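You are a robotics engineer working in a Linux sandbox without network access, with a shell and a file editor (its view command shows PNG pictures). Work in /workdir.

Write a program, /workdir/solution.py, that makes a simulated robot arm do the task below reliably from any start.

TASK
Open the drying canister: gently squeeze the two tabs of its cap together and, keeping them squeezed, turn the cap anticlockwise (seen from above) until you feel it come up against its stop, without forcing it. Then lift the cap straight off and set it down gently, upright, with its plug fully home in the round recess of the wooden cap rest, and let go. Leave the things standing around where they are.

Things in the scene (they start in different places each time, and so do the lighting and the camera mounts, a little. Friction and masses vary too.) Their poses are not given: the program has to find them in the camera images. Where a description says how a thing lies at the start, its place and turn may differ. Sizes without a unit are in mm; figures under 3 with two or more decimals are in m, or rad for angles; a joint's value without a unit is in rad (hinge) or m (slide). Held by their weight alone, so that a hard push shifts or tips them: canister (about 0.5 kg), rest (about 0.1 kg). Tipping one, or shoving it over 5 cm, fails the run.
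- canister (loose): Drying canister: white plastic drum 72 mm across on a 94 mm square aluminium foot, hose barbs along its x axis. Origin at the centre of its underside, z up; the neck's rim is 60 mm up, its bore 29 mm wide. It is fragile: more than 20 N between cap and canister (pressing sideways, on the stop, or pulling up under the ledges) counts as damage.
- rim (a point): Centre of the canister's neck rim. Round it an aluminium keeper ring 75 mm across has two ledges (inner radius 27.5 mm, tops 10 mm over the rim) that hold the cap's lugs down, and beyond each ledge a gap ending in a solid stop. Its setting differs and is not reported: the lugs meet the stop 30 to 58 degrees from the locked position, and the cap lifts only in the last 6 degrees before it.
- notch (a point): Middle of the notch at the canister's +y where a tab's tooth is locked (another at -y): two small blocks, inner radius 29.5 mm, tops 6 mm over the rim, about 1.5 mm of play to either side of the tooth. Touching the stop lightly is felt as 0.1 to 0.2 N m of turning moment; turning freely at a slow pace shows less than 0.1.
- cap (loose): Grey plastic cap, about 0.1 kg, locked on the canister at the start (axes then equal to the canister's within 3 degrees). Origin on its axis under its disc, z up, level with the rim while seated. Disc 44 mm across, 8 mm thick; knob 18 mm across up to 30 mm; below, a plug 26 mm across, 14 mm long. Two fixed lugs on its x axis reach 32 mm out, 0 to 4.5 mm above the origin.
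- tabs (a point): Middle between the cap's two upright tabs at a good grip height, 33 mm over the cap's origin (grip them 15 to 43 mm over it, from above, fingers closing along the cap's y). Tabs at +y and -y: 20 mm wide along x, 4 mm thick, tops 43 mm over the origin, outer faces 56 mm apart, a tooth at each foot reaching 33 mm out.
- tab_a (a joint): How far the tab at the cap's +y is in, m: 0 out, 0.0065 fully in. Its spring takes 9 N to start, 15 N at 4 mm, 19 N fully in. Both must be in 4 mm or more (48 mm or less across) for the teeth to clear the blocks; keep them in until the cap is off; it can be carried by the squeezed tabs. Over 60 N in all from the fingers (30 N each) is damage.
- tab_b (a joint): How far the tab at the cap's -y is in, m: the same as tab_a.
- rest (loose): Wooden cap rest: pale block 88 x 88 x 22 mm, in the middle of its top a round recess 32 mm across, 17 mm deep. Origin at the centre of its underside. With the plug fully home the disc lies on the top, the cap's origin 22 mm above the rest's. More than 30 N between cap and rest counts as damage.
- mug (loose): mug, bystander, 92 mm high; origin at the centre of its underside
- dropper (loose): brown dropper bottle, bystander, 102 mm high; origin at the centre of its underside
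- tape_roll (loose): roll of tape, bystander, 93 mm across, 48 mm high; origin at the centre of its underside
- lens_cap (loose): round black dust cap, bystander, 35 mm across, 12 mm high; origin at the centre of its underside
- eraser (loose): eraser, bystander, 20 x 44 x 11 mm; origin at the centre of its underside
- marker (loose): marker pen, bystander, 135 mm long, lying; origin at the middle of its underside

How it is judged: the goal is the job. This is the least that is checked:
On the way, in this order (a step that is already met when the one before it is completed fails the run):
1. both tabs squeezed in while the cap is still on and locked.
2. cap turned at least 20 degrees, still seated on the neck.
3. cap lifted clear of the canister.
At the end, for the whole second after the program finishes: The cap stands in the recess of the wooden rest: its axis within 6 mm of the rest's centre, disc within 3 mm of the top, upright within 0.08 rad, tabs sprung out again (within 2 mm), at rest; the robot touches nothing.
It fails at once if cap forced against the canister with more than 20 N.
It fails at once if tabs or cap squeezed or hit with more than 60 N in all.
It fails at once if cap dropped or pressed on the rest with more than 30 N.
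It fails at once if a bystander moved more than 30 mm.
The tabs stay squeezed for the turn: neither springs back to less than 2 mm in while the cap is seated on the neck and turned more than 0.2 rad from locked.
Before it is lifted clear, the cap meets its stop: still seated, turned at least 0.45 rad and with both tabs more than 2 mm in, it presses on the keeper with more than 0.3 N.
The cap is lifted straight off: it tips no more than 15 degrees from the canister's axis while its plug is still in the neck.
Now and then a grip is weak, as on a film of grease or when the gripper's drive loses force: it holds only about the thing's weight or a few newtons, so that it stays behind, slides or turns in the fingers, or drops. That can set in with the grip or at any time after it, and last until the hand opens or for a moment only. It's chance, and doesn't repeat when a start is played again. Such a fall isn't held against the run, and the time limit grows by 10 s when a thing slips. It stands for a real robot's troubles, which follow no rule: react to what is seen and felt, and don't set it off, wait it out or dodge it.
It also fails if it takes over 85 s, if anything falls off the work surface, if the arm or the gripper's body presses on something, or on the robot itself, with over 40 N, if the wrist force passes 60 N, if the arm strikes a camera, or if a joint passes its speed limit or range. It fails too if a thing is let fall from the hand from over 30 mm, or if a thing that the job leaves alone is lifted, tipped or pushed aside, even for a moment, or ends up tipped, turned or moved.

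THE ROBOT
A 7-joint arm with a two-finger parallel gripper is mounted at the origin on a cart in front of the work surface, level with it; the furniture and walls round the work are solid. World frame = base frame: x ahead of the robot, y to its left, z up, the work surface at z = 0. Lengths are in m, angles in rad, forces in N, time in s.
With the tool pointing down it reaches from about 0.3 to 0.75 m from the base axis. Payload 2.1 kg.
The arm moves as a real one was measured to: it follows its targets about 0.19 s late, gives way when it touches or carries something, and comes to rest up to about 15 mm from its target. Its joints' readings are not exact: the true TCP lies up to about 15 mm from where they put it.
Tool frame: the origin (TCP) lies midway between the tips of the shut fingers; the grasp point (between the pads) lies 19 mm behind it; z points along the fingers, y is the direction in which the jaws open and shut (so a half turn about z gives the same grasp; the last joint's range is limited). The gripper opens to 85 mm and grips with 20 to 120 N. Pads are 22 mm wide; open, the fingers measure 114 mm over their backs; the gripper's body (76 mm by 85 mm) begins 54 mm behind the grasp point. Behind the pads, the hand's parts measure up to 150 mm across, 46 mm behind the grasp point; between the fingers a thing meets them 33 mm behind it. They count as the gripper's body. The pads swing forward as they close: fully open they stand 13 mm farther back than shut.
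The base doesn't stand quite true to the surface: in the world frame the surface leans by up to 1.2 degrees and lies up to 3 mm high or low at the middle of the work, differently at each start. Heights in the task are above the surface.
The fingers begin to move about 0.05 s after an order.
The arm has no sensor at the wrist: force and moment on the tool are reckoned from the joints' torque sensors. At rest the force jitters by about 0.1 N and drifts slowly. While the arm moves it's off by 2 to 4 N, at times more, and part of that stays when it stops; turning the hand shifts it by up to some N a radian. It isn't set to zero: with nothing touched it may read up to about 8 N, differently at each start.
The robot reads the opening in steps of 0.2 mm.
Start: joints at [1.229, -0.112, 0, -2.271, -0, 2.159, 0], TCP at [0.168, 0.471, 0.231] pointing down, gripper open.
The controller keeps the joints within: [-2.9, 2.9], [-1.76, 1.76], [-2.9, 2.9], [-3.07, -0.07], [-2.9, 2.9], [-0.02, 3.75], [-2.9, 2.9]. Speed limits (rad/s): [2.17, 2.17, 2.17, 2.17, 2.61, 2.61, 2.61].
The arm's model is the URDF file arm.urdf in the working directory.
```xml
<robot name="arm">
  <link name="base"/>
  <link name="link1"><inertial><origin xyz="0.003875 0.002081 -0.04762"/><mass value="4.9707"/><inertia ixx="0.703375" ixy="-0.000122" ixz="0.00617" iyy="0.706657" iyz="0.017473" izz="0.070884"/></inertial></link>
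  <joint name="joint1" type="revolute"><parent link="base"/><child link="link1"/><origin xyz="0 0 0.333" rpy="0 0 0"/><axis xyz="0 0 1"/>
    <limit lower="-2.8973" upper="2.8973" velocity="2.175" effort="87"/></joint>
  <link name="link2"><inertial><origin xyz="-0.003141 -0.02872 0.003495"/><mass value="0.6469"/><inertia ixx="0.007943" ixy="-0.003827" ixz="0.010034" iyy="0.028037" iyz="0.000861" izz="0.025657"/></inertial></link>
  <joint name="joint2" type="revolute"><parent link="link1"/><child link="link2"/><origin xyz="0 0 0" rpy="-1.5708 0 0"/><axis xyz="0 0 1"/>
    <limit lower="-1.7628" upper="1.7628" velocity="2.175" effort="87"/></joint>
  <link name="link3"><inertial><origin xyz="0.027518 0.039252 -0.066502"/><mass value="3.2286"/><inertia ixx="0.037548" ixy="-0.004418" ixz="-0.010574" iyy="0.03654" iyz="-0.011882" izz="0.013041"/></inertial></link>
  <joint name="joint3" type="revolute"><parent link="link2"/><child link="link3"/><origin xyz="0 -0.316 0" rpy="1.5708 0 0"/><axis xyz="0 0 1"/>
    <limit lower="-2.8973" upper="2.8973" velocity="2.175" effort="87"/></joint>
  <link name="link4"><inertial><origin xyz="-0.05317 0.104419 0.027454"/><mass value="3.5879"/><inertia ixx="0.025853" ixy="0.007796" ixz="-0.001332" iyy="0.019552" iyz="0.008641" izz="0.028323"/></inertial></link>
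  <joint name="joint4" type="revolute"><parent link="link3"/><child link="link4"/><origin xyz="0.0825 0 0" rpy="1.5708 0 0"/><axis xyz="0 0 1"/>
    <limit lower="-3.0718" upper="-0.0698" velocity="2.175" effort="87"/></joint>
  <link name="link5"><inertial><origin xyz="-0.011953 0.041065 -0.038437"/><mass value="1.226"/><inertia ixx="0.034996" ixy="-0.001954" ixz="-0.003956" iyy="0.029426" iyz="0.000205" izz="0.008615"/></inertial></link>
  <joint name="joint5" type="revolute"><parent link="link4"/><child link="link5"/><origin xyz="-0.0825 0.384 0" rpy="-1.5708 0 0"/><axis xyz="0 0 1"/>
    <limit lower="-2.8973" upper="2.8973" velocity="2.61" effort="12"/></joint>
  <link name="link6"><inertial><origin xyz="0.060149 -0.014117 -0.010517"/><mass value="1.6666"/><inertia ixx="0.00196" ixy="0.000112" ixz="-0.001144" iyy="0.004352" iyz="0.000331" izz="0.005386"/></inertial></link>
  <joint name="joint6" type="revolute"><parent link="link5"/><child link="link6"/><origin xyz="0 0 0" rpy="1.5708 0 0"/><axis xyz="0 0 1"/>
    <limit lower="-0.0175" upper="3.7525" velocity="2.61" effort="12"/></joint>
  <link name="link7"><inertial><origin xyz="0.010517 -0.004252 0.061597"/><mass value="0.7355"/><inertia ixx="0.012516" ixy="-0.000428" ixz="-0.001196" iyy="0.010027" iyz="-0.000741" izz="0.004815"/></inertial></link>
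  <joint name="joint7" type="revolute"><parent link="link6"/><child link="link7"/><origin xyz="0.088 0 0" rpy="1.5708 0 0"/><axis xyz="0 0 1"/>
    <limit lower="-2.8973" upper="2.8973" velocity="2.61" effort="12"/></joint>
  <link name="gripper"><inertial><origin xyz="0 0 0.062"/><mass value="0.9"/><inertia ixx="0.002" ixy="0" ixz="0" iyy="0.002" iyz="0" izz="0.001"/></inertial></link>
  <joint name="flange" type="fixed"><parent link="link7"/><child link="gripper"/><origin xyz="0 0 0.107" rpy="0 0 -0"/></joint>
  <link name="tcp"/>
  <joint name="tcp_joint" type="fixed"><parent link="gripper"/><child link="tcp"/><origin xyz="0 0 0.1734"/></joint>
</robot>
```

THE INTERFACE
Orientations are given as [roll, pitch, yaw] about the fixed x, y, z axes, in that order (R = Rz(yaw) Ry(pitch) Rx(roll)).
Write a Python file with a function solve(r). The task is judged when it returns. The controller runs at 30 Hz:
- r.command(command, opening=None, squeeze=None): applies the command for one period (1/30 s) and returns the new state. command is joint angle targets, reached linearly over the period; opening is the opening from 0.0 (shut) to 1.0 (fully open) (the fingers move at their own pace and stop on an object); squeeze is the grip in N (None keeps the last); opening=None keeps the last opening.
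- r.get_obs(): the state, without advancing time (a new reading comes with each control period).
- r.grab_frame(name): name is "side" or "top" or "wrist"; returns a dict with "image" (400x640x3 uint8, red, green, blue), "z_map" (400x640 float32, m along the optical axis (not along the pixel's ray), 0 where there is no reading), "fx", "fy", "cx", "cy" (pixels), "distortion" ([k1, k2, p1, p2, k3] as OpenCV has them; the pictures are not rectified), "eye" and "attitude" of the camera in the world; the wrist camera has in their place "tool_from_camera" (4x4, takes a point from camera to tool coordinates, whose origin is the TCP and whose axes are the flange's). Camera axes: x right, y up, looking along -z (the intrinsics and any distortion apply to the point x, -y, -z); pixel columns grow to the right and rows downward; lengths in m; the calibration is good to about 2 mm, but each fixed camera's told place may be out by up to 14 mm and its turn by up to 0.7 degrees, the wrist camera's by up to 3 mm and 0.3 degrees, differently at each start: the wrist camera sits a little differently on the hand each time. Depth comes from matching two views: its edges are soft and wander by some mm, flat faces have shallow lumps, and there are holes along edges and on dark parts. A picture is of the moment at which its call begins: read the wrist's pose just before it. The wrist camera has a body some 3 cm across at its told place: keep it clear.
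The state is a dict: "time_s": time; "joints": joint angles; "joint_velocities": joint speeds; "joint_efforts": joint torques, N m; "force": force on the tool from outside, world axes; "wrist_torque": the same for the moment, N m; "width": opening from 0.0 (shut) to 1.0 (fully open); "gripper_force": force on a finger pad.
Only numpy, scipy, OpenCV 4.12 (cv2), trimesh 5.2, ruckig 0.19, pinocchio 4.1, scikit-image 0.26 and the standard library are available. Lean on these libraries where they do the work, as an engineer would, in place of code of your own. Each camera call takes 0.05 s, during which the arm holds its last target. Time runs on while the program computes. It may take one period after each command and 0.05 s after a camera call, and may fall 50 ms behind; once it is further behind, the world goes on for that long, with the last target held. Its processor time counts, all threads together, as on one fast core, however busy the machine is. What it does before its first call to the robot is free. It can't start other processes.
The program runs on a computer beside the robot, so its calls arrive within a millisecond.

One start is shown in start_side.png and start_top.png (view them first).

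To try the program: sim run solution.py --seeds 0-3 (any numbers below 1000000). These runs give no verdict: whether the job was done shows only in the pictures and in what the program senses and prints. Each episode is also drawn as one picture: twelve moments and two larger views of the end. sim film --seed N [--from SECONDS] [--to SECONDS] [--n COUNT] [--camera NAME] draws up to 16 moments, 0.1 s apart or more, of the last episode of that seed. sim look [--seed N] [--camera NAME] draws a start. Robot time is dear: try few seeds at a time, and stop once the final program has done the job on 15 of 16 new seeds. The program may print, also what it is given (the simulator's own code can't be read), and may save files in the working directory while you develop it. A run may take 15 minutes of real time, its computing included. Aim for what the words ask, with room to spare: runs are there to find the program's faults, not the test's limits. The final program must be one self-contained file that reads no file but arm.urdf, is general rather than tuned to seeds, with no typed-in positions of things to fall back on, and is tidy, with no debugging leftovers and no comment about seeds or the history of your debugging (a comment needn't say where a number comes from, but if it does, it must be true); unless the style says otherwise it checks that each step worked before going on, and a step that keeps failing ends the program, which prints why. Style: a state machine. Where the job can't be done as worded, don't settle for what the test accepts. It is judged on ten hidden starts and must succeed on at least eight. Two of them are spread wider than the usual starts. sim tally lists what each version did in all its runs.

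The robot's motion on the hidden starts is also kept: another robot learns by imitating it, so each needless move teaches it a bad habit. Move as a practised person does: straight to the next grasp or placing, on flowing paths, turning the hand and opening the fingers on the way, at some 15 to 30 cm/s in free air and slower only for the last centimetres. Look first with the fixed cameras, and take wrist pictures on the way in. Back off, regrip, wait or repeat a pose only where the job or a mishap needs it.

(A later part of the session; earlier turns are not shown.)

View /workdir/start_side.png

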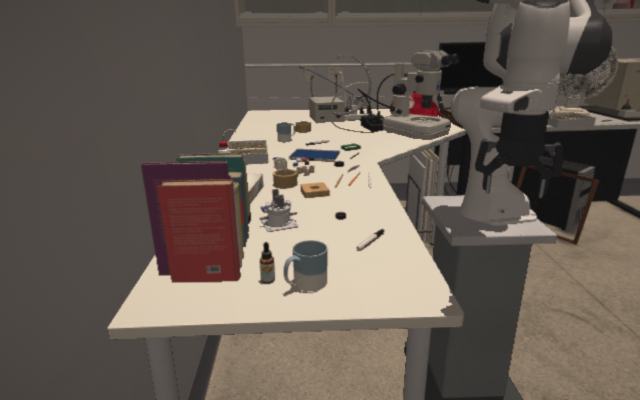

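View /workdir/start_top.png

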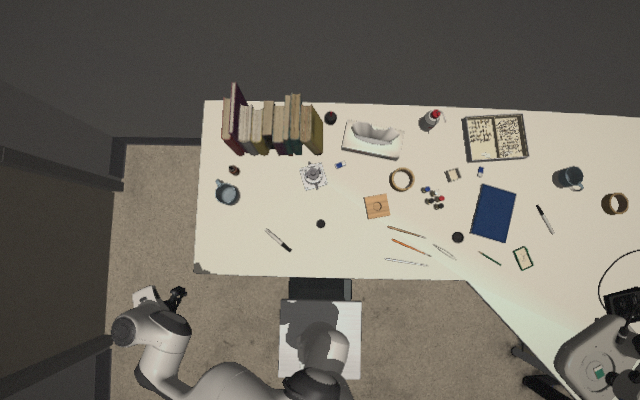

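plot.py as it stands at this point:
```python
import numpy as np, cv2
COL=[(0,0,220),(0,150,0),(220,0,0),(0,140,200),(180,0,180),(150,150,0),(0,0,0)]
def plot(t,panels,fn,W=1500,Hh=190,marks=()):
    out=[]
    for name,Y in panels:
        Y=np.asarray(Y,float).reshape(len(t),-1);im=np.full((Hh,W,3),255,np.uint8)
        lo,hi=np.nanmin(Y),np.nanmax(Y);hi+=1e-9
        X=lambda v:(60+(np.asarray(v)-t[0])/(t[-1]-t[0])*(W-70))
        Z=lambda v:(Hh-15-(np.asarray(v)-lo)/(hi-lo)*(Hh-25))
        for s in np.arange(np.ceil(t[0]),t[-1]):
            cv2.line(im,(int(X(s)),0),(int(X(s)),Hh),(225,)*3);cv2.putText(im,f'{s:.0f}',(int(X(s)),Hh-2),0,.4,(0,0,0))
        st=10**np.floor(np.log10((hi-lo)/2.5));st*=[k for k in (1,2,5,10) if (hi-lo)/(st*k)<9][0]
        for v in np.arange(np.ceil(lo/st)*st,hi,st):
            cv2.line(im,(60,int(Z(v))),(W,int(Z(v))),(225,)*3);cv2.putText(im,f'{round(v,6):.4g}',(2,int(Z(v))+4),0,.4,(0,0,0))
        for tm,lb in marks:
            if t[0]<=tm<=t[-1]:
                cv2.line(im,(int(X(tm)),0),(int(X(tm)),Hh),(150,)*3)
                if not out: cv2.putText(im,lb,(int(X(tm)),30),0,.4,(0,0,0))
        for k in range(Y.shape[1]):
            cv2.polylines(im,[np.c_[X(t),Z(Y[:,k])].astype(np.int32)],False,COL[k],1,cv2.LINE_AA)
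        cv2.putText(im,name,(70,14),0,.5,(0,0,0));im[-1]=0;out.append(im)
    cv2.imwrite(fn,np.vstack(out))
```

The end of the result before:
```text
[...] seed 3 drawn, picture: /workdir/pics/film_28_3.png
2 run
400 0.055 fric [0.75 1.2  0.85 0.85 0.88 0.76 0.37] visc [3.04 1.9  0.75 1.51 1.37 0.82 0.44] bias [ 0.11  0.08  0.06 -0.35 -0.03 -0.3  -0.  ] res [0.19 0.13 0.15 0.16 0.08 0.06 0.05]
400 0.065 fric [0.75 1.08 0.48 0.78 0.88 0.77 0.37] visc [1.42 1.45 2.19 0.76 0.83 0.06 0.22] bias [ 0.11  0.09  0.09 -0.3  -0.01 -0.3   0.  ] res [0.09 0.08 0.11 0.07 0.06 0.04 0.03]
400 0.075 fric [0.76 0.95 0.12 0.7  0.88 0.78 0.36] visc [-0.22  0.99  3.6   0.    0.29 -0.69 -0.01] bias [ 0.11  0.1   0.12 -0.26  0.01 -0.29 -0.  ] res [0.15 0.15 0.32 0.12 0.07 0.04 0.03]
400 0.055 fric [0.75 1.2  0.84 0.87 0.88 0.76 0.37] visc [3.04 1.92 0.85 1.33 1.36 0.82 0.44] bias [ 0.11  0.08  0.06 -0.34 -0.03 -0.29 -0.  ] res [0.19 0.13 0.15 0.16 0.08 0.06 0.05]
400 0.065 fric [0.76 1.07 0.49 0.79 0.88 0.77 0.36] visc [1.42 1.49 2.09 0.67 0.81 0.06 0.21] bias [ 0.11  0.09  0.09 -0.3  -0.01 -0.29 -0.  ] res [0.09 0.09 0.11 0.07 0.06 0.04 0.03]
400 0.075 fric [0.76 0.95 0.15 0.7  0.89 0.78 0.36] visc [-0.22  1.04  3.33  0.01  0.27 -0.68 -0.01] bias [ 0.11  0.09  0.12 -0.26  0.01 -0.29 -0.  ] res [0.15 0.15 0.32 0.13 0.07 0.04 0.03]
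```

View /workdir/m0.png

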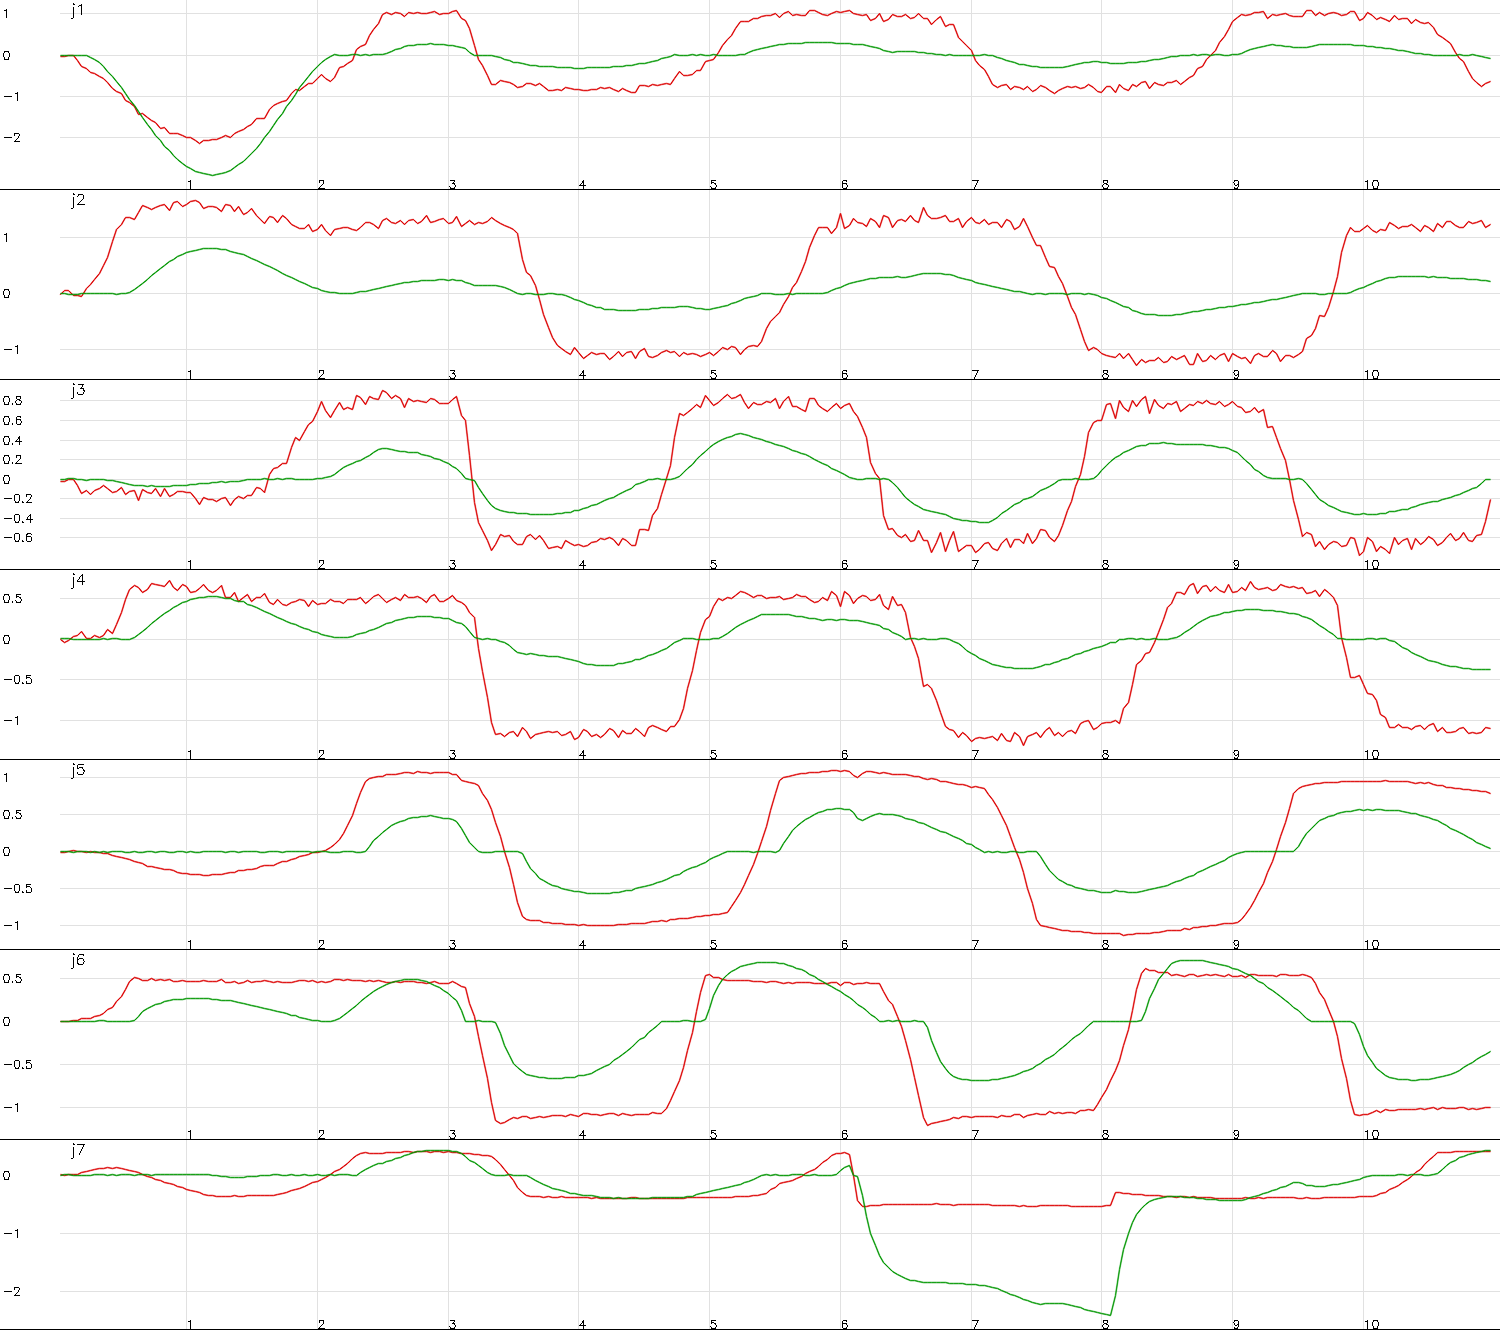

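```bash
cd /workdir; cat > part1.py <<'E'
"""Opens the drying canister and stands its cap in the wooden rest.

The top camera finds the canister and the rest roughly; the wrist camera fixes
them on the way in. The job itself is the state machine in class Job.
Units are m, rad, N and s.
"""
from collections import deque

import cv2
import numpy as np
import pinocchio as pin
from ruckig import InputParameter, Ruckig, Synchronization, Trajectory
from scipy.spatial.transform import Rotation

cv2.setNumThreads(1)

PERIOD = 1 / 30
FULL_OPENING = 0.085
PAD_HALF_WIDTH = 0.011

# The things.
RIM_HEIGHT = 0.060
LEDGE_HEIGHT = 0.070
REST_HEIGHT = 0.022
PLUG_LENGTH = 0.014
TAB_TOP = 0.043
TAB_SPAN = 0.056


class Failure(Exception):
    """A step of the job cannot be done."""


# ---------------------------------------------------------------- geometry

def pose(position, rotation=None):
    matrix = np.eye(4)
    matrix[:3, 3] = position
    if rotation is not None:
        matrix[:3, :3] = rotation
    return matrix


def about_z(angle):
    return pin.exp3(np.array([0.0, 0.0, angle]))


def yaw_of(frame):
    return np.arctan2(frame[1, 0], frame[0, 0])


def wrap(angle, period):
    return (angle + period / 2) % period - period / 2


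def out_of(frame, points):
    return points @ frame[:3, :3].T + frame[:3, 3]


def into(frame, points):
    return (points - frame[:3, 3]) @ frame[:3, :3]


def tilt_of(frame):
    """The x and y parts of the rotation vector that leans the vertical onto the frame's z."""
    return np.array([-frame[1, 2], frame[0, 2]])


# --------------------------------------------------------------------- arm

class Glide:
    """A jerk-limited reference whose goal may be changed while it moves."""

    def __init__(self, value, acceleration, jerk):
        self.size = len(value)
        self.planner = Ruckig(self.size)
        self.acceleration, self.jerk = acceleration, jerk
        self.reset(value)

    def reset(self, value):
        self.goal = np.array(value, float)
        self.path, self.start, self.end = None, 0.0, 0.0

    def at(self, time):
        """Value, speed and acceleration."""
        if self.path is None or time >= self.end:
            return np.array([self.goal, np.zeros(self.size), np.zeros(self.size)])
        return np.array(self.path.at_time(max(time - self.start, 0.0)))

    def to(self, time, goal, speed, duration=0.0):
        now = self.at(time)
        self.goal = np.array(goal, float)
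        way = np.abs(self.goal - now[0])
        share = np.maximum(way / max(np.linalg.norm(way), 1e-9), 0.3)
        task = InputParameter(self.size)
        task.current_position, task.current_velocity, task.current_acceleration = now.tolist()
        task.target_position = self.goal.tolist()
        task.max_velocity = (speed * share).tolist()
        task.max_acceleration = [self.acceleration] * self.size
        task.max_jerk = [self.jerk] * self.size
        task.synchronization = Synchronization.Phase
        if duration > 0:
            task.minimum_duration = duration
        self.path = Trajectory(self.size)
        self.planner.calculate(task, self.path)
        self.start, self.end = time, time + self.path.duration


class Arm:
    """Leads the tool along four glides: across, up, lean and turn.

    The robot is a delayed spring and damper, in joint space and at the flange,
    with dry friction in its joints. The targets sent are shifted by the spring
    stretch that the wanted motion needs. While `firm`, the remaining error is
    fed back as well; otherwise the arm gives way to what it touches.
    """

    DELAY = 0.065
    JOINT_STIFFNESS = np.diag([40.0, 30, 50, 25, 35, 25, 10])
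    JOINT_DAMPING = np.diag([5.4, 7.4, 6, 5.7, 3.8, 2.1, 1.2])
    FLANGE_STIFFNESS = np.diag([400.0] * 3 + [15.0] * 3)
    FLANGE_DAMPING = np.diag([37.0] * 3 + [2.0] * 3)
    FRICTION = np.array([0.70, 1.05, 0.55, 0.77, 0.86, 0.76, 0.35])
    FRICTION_OFFSET = np.array([0.12, 0.09, 0.08, -0.3, 0.0, -0.3, 0.0])
    DRIVEN = [0, 1, 3, 4, 5, 6]
    DOWN = np.diag([1.0, -1.0, -1.0])

    def __init__(self, robot):
        self.model = pin.buildModelFromUrdf("arm.urdf")
        self.data = self.model.createData()
        self.tcp_id = self.model.getFrameId("tcp")
        self.flange_id = self.model.getFrameId("gripper")
        self.robot = robot
        self.read()
        self.reference = self.state["joints"].copy()
        self.across = Glide(self.tool[:2, 3], 0.7, 4.0)
        self.up = Glide(self.tool[2:3, 3], 0.7, 5.0)
        self.lean = Glide(-tilt_of(self.tool), 1.5, 10.0)
        self.turn = Glide([yaw_of(self.tool)], 3.0, 20.0)
        self.planned = deque([(self.time, self.reference)], maxlen=12)
        self.sent = deque([(self.time, self.reference)], maxlen=12)
        self.trim = np.zeros(7)
        self.load = np.zeros(7)
        self.firm = True
        self.opening = FULL_OPENING
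        self.squeeze = None

    def read(self):
        self.state = self.robot.get_obs()
        self.time = self.state["time_s"]
        self.tool = self.forward(self.state["joints"])
        self.gap = self.state["width"] * FULL_OPENING

    def forward(self, joints):
        pin.framesForwardKinematics(self.model, self.data, joints)
        return self.data.oMf[self.tcp_id].homogeneous.copy()

    def jacobian(self, joints, frame_id):
        return pin.computeFrameJacobian(self.model, self.data, joints, frame_id, pin.LOCAL_WORLD_ALIGNED)

    def joint_motion(self, joints, twist):
        motion = np.zeros(7)
        motion[self.DRIVEN] = np.linalg.solve(self.jacobian(joints, self.tcp_id)[:, self.DRIVEN], twist)
        return motion

    @staticmethod
    def recall(history, time):
        times, values = zip(*history)
        return np.array([np.interp(time, times, column) for column in np.transpose(values)])

    def step(self):
        """Run one control period."""
        self.read()
        joints = self.state["joints"]
        wanted = np.hstack([g.at(self.time + PERIOD) for g in (self.across, self.up, self.lean, self.turn)])
        rotation = pin.exp3(np.r_[wanted[0, 3:5], 0.0]) @ about_z(wanted[0, 5]) @ self.DOWN
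        reference = self.reference.copy()
        reference[2] = joints[2]
        for _ in range(3):
            tool = self.forward(reference)
            reference += self.joint_motion(
                reference, np.r_[wanted[0, :3] - tool[:3, 3], pin.log3(rotation @ tool[:3, :3].T)])
        self.reference = reference
        speed = self.joint_motion(reference, wanted[1])
        acceleration = self.joint_motion(reference, wanted[2])

        flange = self.jacobian(joints, self.flange_id)
        stiffness = self.JOINT_STIFFNESS + flange.T @ self.FLANGE_STIFFNESS @ flange
        damping = self.JOINT_DAMPING + flange.T @ self.FLANGE_DAMPING @ flange
        self.load = (stiffness @ (self.recall(self.sent, self.time - self.DELAY) - joints)
                     - damping @ self.state["joint_velocities"])
        error = self.recall(self.planned, self.time - self.DELAY) - joints
        error[2] = 0.0
        urge = speed.copy()
        if self.firm:
            urge += 6.0 * error
            self.trim = np.clip(self.trim + 3.0 * PERIOD * stiffness @ error, -self.FRICTION, self.FRICTION)
            self.trim[2] = 0.0
        torque = (pin.crba(self.model, self.data, reference) @ acceleration + damping @ speed
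                  + 0.9 * self.FRICTION * np.tanh(urge / 0.008) + self.FRICTION_OFFSET + self.trim)
        target = np.clip(reference + np.linalg.solve(stiffness, torque),
                         self.model.lowerPositionLimit + 0.03, self.model.upperPositionLimit - 0.03)
        self.robot.command(target, opening=self.opening / FULL_OPENING, squeeze=self.squeeze)
        self.planned.append((self.time + PERIOD, reference))
        self.sent.extend([(self.time, self.sent[-1][1]), (self.time + PERIOD, target)])
        self.read()

    def wait(self, duration):
        end = self.time + duration
        while self.time < end - 1e-6:
            self.step()

    def time_to_go(self):
        return max(g.end for g in (self.across, self.up, self.lean, self.turn)) + self.DELAY - self.time

    def give_way(self):
        """Take the tool's present pose as the goal and stop correcting errors."""
        self.firm = False
        self.trim[:] = 0.0
        lean = -tilt_of(self.tool)
        yaw = yaw_of(pin.exp3(np.r_[-lean, 0.0]) @ self.tool[:3, :3])
        self.across.reset(self.tool[:2, 3])
        self.up.reset(self.tool[2:3, 3])
        self.lean.reset(lean)
        self.turn.reset(self.turn.goal + wrap(yaw - self.turn.goal, 2 * np.pi))

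E
cat > part2.py <<'E'

# ------------------------------------------------------------------ shapes
# Signed distances from points, given in a thing's own frame, to its surface.

def prism(outline, z, low, high):
    """An upright prism; `outline` is the signed distance to its cross-section."""
    vertical = np.maximum(low - z, z - high)
    return (np.hypot(np.maximum(outline, 0), np.maximum(vertical, 0))
            + np.minimum(np.maximum(outline, vertical), 0))


def cap_shape(points, span=TAB_SPAN):
    x, y, z = np.abs(points[:, 0]), np.abs(points[:, 1]), points[:, 2]
    radius = np.hypot(x, y)
    return np.minimum.reduce([
        prism(radius - 0.022, z, 0.0, 0.008),
        prism(radius - 0.009, z, 0.0, 0.030),
        prism(radius - 0.013, z, -PLUG_LENGTH, 0.004),
        prism(np.maximum(x - 0.010, np.abs(y - span / 2 + 0.002) - 0.002), z, 0.0, TAB_TOP),
        prism(np.maximum(x - 0.032, y - 0.004), z, 0.0, 0.0045)])


def rest_shape(points):
    x, y, z = points.T
    block = prism(np.maximum(np.abs(x), np.abs(y)) - 0.044, z, 0.0, REST_HEIGHT)
    return np.maximum(block, -prism(np.hypot(x, y) - 0.016, z, 0.005, 1.0))


def fit_shape(shape, points, frame, free, choose, scales=(0.005, 0.003, 0.002, 0.001)):
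    """Move `frame` along its `free` axes (x, y, z, then turns about them) until the shape
    lies on the points that `choose` keeps. Returns it and the points on the shape."""
    nudges = np.vstack([np.zeros(3), 1e-4 * np.eye(3)])
    damping = np.diag([1.0, 1.0, 1.0, 4e-4, 4e-4, 4e-4])[np.ix_(free, free)]
    for scale in np.repeat(scales, 3):
        local = into(frame, points)
        local = local[choose(local)]
        distances = shape((local + nudges[:, None]).reshape(-1, 3)).reshape(4, -1)
        normals = (distances[1:] - distances[0]).T / 1e-4
        jacobian = np.hstack([normals, np.cross(local, normals)])[:, free]
        weighted = jacobian.T / (1 + (distances[0] / scale) ** 2) ** 2
        move = np.zeros(6)
        move[free] = np.linalg.solve(weighted @ jacobian + damping, weighted @ distances[0])
        frame = frame @ pose(move[:3], pin.exp3(move[3:]))
    return frame, local[np.abs(distances[0]) < 0.0015]


# ------------------------------------------------------------------ seeing

def fit_bench(points):
    """A frame lying on the work surface, found among points near z = 0."""
    points = points[np.abs(points[:, 2]) < 0.05]
    if len(points) < 200:
        return None
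    basis = np.c_[points[:, :2], np.ones(len(points))]
    plane = np.array([0.0, 0.0, np.median(points[:, 2])])
    for band in (0.02, 0.01, 0.006, 0.004, 0.003):
        near = np.abs(points[:, 2] - basis @ plane) < band
        plane = np.linalg.lstsq(basis[near], points[near, 2], rcond=None)[0]
    return pose([0.0, 0.0, plane[2]], pin.exp3(np.array([plane[1], -plane[0], 0.0])))


class HeightMap:
    """Heights over a rectangle of the bench, searched for patterns of (area, lowest, highest)."""

    CELL = 0.004
    X, Y = np.mgrid[-16:17, -16:17] * CELL
    RADIUS = np.hypot(X, Y)

    def __init__(self, points, low, high):
        self.low = np.asarray(low)
        size = tuple(np.ceil((high - self.low) / self.CELL).astype(int))
        cells = np.floor((points[:, :2] - self.low) / self.CELL).astype(int)
        inside = np.all((cells >= 0) & (cells < size), axis=1)
        self.height = np.full(size, -1.0)
        np.maximum.at(self.height, tuple(cells[inside].T), points[inside, 2])
        self.seen = (self.height > -1.0).astype(np.float32)

    def search(self, pattern):
        """The best match as (score from 0 to 1, place)."""
        score = 0.0
        for area, lowest, highest in pattern:
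            area = area.astype(np.float32)
            right = ((self.height > lowest) & (self.height < highest)).astype(np.float32)
            hits, seen = (cv2.filter2D(m, -1, area, borderType=cv2.BORDER_CONSTANT) for m in (right, self.seen))
            score = score + hits / np.maximum(seen, 0.4 * area.sum()) / len(pattern)
        score = cv2.blur(score, (3, 3))
        cell = np.unravel_index(score.argmax(), score.shape)
        return float(score[cell]), self.low + (np.array(cell) + 0.5) * self.CELL

    def find_canister(self):
        r = self.RADIUS
        return self.search([(r < 0.016, 0.06, 0.11),
                            ((r > 0.016) & (r < 0.034), 0.052, 0.11),
                            ((r > 0.046) & (r < 0.06), -0.01, 0.03)])

    def find_rest(self, yaws):
        """The best match as (score, place, yaw)."""
        matches = []
        for yaw in yaws:
            c, s = np.cos(yaw), np.sin(yaw)
            square = np.maximum(np.abs(c * self.X + s * self.Y), np.abs(c * self.Y - s * self.X))
            matches.append((*self.search([(self.RADIUS < 0.011, -0.005, 0.016),
                                          ((self.RADIUS > 0.02) & (square < 0.04), 0.014, 0.031),
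                                          ((square > 0.05) & (square < 0.06), -0.01, 0.011)]), yaw))
        return max(matches, key=lambda match: match[0])


class Eyes:
    """Turns depth pictures into points."""

    def __init__(self, arm):
        self.arm = arm
        self.rays = {}
        self.mount_shift = np.zeros(3)

    def picture(self, name):
        """A grid of points in the camera's frame, and the picture they come from."""
        frame = self.arm.robot.grab_frame(name)
        depth = frame["z_map"]
        if name not in self.rays:
            matrix = np.array([[frame["fx"], 0, frame["cx"]], [0, frame["fy"], frame["cy"]], [0, 0, 1]])
            pixels = np.indices(depth.shape, np.float32)[::-1].reshape(2, -1).T[:, None]
            x, y = cv2.undistortPoints(pixels, matrix, np.asarray(frame["distortion"]))[:, 0].T
            self.rays[name] = np.stack([x, -y, -np.ones_like(x)], -1).reshape(*depth.shape, 3)
        return self.rays[name] * depth[..., None], frame

    def from_above(self):
        grid, frame = self.picture("top")
        camera = pose(frame["eye"], Rotation.from_euler("xyz", frame["attitude"]).as_matrix())
        return out_of(camera, grid[frame["z_map"] > 0])

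    def from_wrist(self):
        self.arm.read()
        tool = self.arm.tool
        grid, frame = self.picture("wrist")
        camera = tool @ pose(self.mount_shift) @ frame["tool_from_camera"]
        return WristView(grid, frame, camera, tool)

    def align_mount(self):
        """Correct the wrist camera's place by where it sees the faces of the open pads."""
        view = self.from_wrist()
        points = into(view.tool, view.around(out_of(view.tool, np.array([0, 0, -0.03])), 0.06, 1, 12.0))
        x, y, z = points[(points[:, 2] > -0.044) & (points[:, 2] < -0.02)].T
        half = self.arm.gap / 2
        inner = (np.abs(x) < 0.005) & (np.abs(y - half) < 0.006)
        if inner.sum() < 50:
            return
        dy = np.median(y[inner]) - half
        edge = (np.abs(np.abs(y - dy) - half - 0.003) < 0.0015) & (np.abs(x + PAD_HALF_WIDTH) < 0.006)
        if edge.sum() >= 30:
            self.mount_shift -= [np.median(x[edge]) + PAD_HALF_WIDTH, dy, 0.0]


class WristView:
    """One wrist picture, and the things found in it. All poses are in the world frame."""

    def __init__(self, grid, frame, camera, tool):
        self.grid, self.frame, self.camera, self.tool = grid, frame, camera, tool

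    def around(self, centre, radius, stride=1, steepest=5.0):
        """Points near `centre`, without those smeared along the line of sight at edges."""
        frame = self.frame
        x, y, z = into(self.camera, centre)
        scale = frame["fx"] / max(-z, 0.05)
        row, column, reach = frame["cy"] - y * scale, frame["cx"] + x * scale, 1.3 * radius * scale
        window = tuple(slice(max(int(m - reach), 0), max(int(m + reach), 0)) for m in (row, column))
        depth = frame["z_map"][window]
        if min(depth.shape) < 3:
            return np.empty((0, 3))
        slope = np.hypot(*np.gradient(depth)) * frame["fx"]
        good = (slope < steepest * depth)[::stride, ::stride]
        points = out_of(self.camera, self.grid[window][::stride, ::stride][good])
        return points[np.sum((points - centre) ** 2, axis=1) < radius ** 2]

    def bench(self):
        return fit_bench(out_of(self.camera, self.grid[::8, ::8].reshape(-1, 3)))

    def height_map(self, bench, centre):
        points = into(bench, self.around(centre, 0.14, 2))
        middle = into(bench, centre)[:2]
        return HeightMap(points[points[:, 2] < 0.115], middle - 0.12, middle + 0.12)

    def search_seated_cap(self, guess):
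        """The cap on the canister, which may be some centimetres from `guess`."""
        bench = self.bench()
        if bench is None:
            return None
        score, place = self.height_map(bench, guess).find_canister()
        cap = bench @ pose([*place, RIM_HEIGHT])
        x, y, z = into(cap, self.around(out_of(cap, np.array([0, 0, 0.03])), 0.04)).T
        tabs = (z > 0.034) & (z < 0.05) & (np.hypot(x, y) > 0.015)
        if score < 0.75 or tabs.sum() < 10:
            return None
        yaw = np.angle(np.sum((x + 1j * y)[tabs] ** 2)) / 2 - np.pi / 2
        return self.standing_cap(cap @ pose(0.0, about_z(yaw)))

    def standing_cap(self, guess):
        """The cap standing upright close to the pose `guess`."""
        points = self.around(out_of(guess, np.array([0, 0, 0.02])), 0.042)
        points = points[::1 + len(points) // 2500]

        def clear_of_keeper(p):
            radius = np.hypot(p[:, 0], p[:, 1])
            return ((radius < 0.025) & (p[:, 2] > 0.002)) | ((radius < 0.032) & (p[:, 2] > 0.016))

        cap, hits = fit_shape(cap_shape, points, guess, [0, 1, 2, 5], clear_of_keeper)
        tabs = np.sum((hits[:, 2] > 0.02) & (np.abs(hits[:, 1]) > 0.02))
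        fits = len(hits) > 0.6 * clear_of_keeper(into(cap, points)).sum()
        return cap if fits and len(hits) > 120 and tabs > 15 else None

    def search_rest(self, guess):
        """The rest, which may be some centimetres from the pose `guess`."""
        bench = self.bench()
        if bench is None:
            return None
        score, place, yaw = self.height_map(bench, guess[:3, 3]).find_rest([yaw_of(guess)])
        return self.rest(bench @ pose([*place, 0.0], about_z(yaw))) if score > 0.75 else None

    def rest(self, guess):
        """The rest close to the pose `guess`."""
        points = self.around(out_of(guess, np.array([0, 0, 0.015])), 0.07)
        x, y, z = into(guess, points).T
        on_top = (np.abs(z - REST_HEIGHT) < 0.002) & (np.hypot(x, y) > 0.022) & (np.maximum(abs(x), abs(y)) < 0.036)
        points = points[(z > 0.004) & (z < 0.03) & (~on_top | (np.arange(len(z)) % 8 == 0))]
        points = points[::1 + len(points) // 2500]
        rest, hits = fit_shape(rest_shape, points, guess, [0, 1, 2, 5], lambda p: p[:, 2] > 0.006)
        recess = np.sum((np.hypot(hits[:, 0], hits[:, 1]) < 0.018) & (hits[:, 2] < 0.02))
        return rest if len(hits) > max(200, 0.6 * len(points)) and recess > 15 else None

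    def held_cap(self, expected, gap):
        """The cap between the fingers, in the tool frame; it may have slid from `expected`."""
        points = into(self.tool, self.around(out_of(self.tool, np.array([0, 0, 0.015])), 0.045))
        x, y, z = points.T
        points = points[(np.abs(y) < min(gap / 2 - 0.002, 0.02)) & (np.abs(x) < 0.03)]
        points = points[::1 + len(points) // 2000]

        def shape(p):
            return cap_shape(p, gap)

        def near(p):
            return (p[:, 2] > 0.002) & (np.abs(p[:, 0]) < 0.026)

        slides = [pose([0, 0, slide]) @ expected for slide in np.arange(-0.006, 0.025, 0.002)]
        guess = max(slides, key=lambda cap: np.sum(np.abs(shape(into(cap, points[::3]))) < 0.002))
        cap, hits = fit_shape(shape, points, guess, [0, 1, 2, 4], near, (0.003, 0.002, 0.001))
        knob = np.sum((hits[:, 2] > 0.027) & (np.hypot(hits[:, 0], hits[:, 1]) < 0.01))
        return cap if len(hits) > 200 and knob > 30 else None

E
cat part1.py part2.py > core.py
cat > t_arm.py <<'E'
from core import *
from plot import plot
class Fake:
    def __init__(s,fs=1.):
        s.m=pin.buildModelFromUrdf('arm.urdf');s.d=s.m.createData();s.q=np.array([1.229,-.112,0,-2.271,0,2.159,0]);s.v=np.zeros(7);s.t=0;s.h=[(0,s.q.copy())];s.fs=fs;s.fr=np.zeros(7)
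    def get_obs(s):return dict(time_s=s.t,joints=s.q.copy(),joint_velocities=s.v+np.random.randn(7)*.002,width=1.)
    def adv(s,dur):
        n=int(round(dur*600))
        for i in range(n):
            c=Arm.recall(s.h[-14:],s.t-.065)
            J=pin.computeFrameJacobian(s.m,s.d,s.q,s.m.getFrameId('gripper'),pin.LOCAL_WORLD_ALIGNED)
            u=(Arm.JOINT_STIFFNESS+J.T@Arm.FLANGE_STIFFNESS@J)@(c-s.q)-Arm.FRICTION_OFFSET-pin.computeCoriolisMatrix(s.m,s.d,s.q,s.v)@s.v
            B=Arm.JOINT_DAMPING+J.T@Arm.FLANGE_DAMPING@J
            Mm=pin.crba(s.m,s.d,s.q)+np.eye(7)*.05;A=np.linalg.inv(Mm+B/600)/600
            v=s.v+A@(u-B@s.v+s.fr);f=Arm.FRICTION*s.fs*1.03
            for it in range(2):
                for j in range(7):
                    nw=np.clip(s.fr[j]-v[j]/A[j,j],-f[j],f[j]);v+=A[:,j]*(nw-s.fr[j]);s.fr[j]=nw
            s.v=v;s.q=s.q+v/600;s.t+=1/600
    def command(s,c,**k):
        s.h+=[(s.t,s.h[-1][1]),(s.t+1/30,c)];s.adv(1/30)
pan=[]
for fs in (1,.8,1.25):
    r=Fake(fs);a=Arm(r);L=[]
    def run(d):
        for i in range(int(d*30)):
            a.step();T=a.forward(a.recall(a.planned,a.time-a.DELAY));L.append([a.time,*(a.tool-T)[:3,3]*1e3,*pin.log3(a.tool[:3,:3]@T[:3,:3].T)*57.3])
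    a.across.to(0,[.55,.15],.28);a.turn.to(0,[0],1.2,1.8);a.up.to(0,[.13],.2,2.2);run(1.3)
    a.across.to(a.time,[.57,.14],.28);a.lean.to(a.time,[.02,-.02],.2);run(1.)
    a.across.to(a.time,[.572,.142],.28);a.up.to(a.time,[.076],.08);run(2.)
    a.across.to(a.time,[.574,.14],.28);run(1.5)
    a.give_way();a.turn.to(a.time,[.6],.3);run(2.5);a.up.to(a.time,[.11],.04);run(1.5)
    L=np.array(L);pan+=[(f'pos {fs}',L[:,1:4]),('rot',L[:,4:])]
plot(L[:,0],pan,'m.png')
E
python t_arm.py
cat > t_vis.py <<'E'
from core import *
import pickle,glob,time
np.set_printoptions(suppress=True,linewidth=200,precision=2)
class R:
    def get_obs(s):return s.o
    def grab_frame(s,n):return s.f
r=R()
for p in sorted(glob.glob('data/fix*')):
    d=pickle.load(open(p,'rb'));r.o=d['obs'];r.f=d['wrist'];e=Eyes(Arm(r));e.align_mount();a=e.mount_shift*1e3;e.align_mount();print(a,e.mount_shift*1e3)
for p in sorted(glob.glob('data/p1*')):
    d=pickle.load(open(p,'rb'));r.o,r.f=d['fr'][0];e=Eyes(Arm(r));e.align_mount();print(e.mount_shift*1e3)
    for i,(r.o,r.f) in enumerate(d['fr']):
        t=time.time();v=e.from_wrist()
        c=v.search_seated_cap(d['pts'][0]+[0,0,.05]) if i<5 else v.search_rest(pose(d['pts'][1]))
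        print(i,None if c is None else (c[:3,3]*1e3,round(yaw_of(c)*57.3,1),tilt_of(c)*57.3),round(time.time()-t,3))
E
OMP_NUM_THREADS=1 python t_vis.py
```

View /workdir/m.png

```text
[-0.97 -2.85  0.  ] [-0.97 -2.87  0.  ]
[-1.24  0.42  0.  ] [-1.24  0.39  0.  ]
[-1.99 -0.32  0.  ] [-1.99 -0.31  0.  ]
[ 0.5  -0.52  0.  ] [ 0.5  -0.52  0.  ]
[ 2.2 -0.1  0. ] [ 2.2  -0.07  0.  ]
[ 0.72 -0.71  0.  ] [ 0.72 -0.71  0.  ]
[0.15 0.17 0.  ] [0.15 0.17 0.  ]
[ 0.13 -1.54  0.  ] [ 0.13 -1.54  0.  ]
[-0.54 -1.93  0.  ] [-0.54 -1.95  0.  ]
[0.36 0.49 0.  ] [0.36 0.5  0.  ]
[-1.58 -2.79  0.  ] [-1.58 -2.78  0.  ]
[-1.9   0.21  0.  ] [-1.9   0.21  0.  ]
[ 1.38 -0.81  0.  ] [ 1.38 -0.83  0.  ]
[0.38 0.82 0.  ] [0.38 0.81 0.  ]
[-1.17 -0.08  0.  ] [-1.17 -0.09  0.  ]
[ 0.65 -3.39  0.  ] [ 0.65 -3.41  0.  ]
[-1.36 -1.26  0.  ] [-1.36 -1.31  0.  ]
[ 2.11 -1.17  0.  ] [ 2.11 -1.16  0.  ]
[-1.32 -0.32  0.  ] [-1.32 -0.34  0.  ]
[-0.55 -2.26  0.  ] [-0.55 -2.27  0.  ]
[ 0.59 -0.51  0.  ] [ 0.59 -0.53  0.  ]
[ 1.01 -0.91  0.  ] [ 1.01 -0.91  0.  ]
[-0.84 -0.11  0.  ] [-0.84 -0.13  0.  ]
[-0.7  -0.83  0.  ] [-0.7  -0.83  0.  ]
[-0.95 -2.86  0.  ]
0 (array([556.64, 101.39,  67.21]), np.float64(-155.7), array([-0.39, -0.64])) 0.016
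1 (array([556.61, 101.76,  67.1 ]), np.float64(-155.7), array([-0.4 , -0.63])) 0.015
2 (array([556.12, 102.61,  66.86]), np.float64(-153.5), array([-0.4 , -0.65])) 0.017
3 (array([555.38, 102.97,  66.89]), np.float64(-154.1), array([-0.38, -0.64])) 0.018
4 (array([554.9 , 103.04,  66.81]), np.float64(-155.2), array([-0.29, -0.69])) 0.019
5 (array([ 608.66, -133.64,    6.93]), np.float64(-5.1), array([-0.93, -0.47])) 0.016
6 (array([ 607.77, -132.07,    6.6 ]), np.float64(-4.9), array([-0.93, -0.48])) 0.02
[-1.19  0.43  0.  ]
0 (array([580.21, 190.61,  73.41]), np.float64(-34.1), array([ 0.2, -1.6])) 0.013
1 (array([579.78, 190.09,  73.21]), np.float64(-35.4), array([ 0.19, -1.61])) 0.014
2 (array([579.1 , 190.97,  72.93]), np.float64(-35.0), array([ 0.2 , -1.62])) 0.015
3 (array([578.28, 191.41,  72.61]), np.float64(-34.3), array([ 0.2 , -1.61])) 0.016
4 (array([578.9 , 191.51,  72.75]), np.float64(-35.2), array([ 0.33, -1.77])) 0.017
5 (array([561.17, -74.09,   9.47]), np.float64(12.0), array([-0.26, -1.56])) 0.016
6 (array([560.5 , -72.96,   9.38]), np.float64(12.8), array([-0.22, -1.58])) 0.018
```

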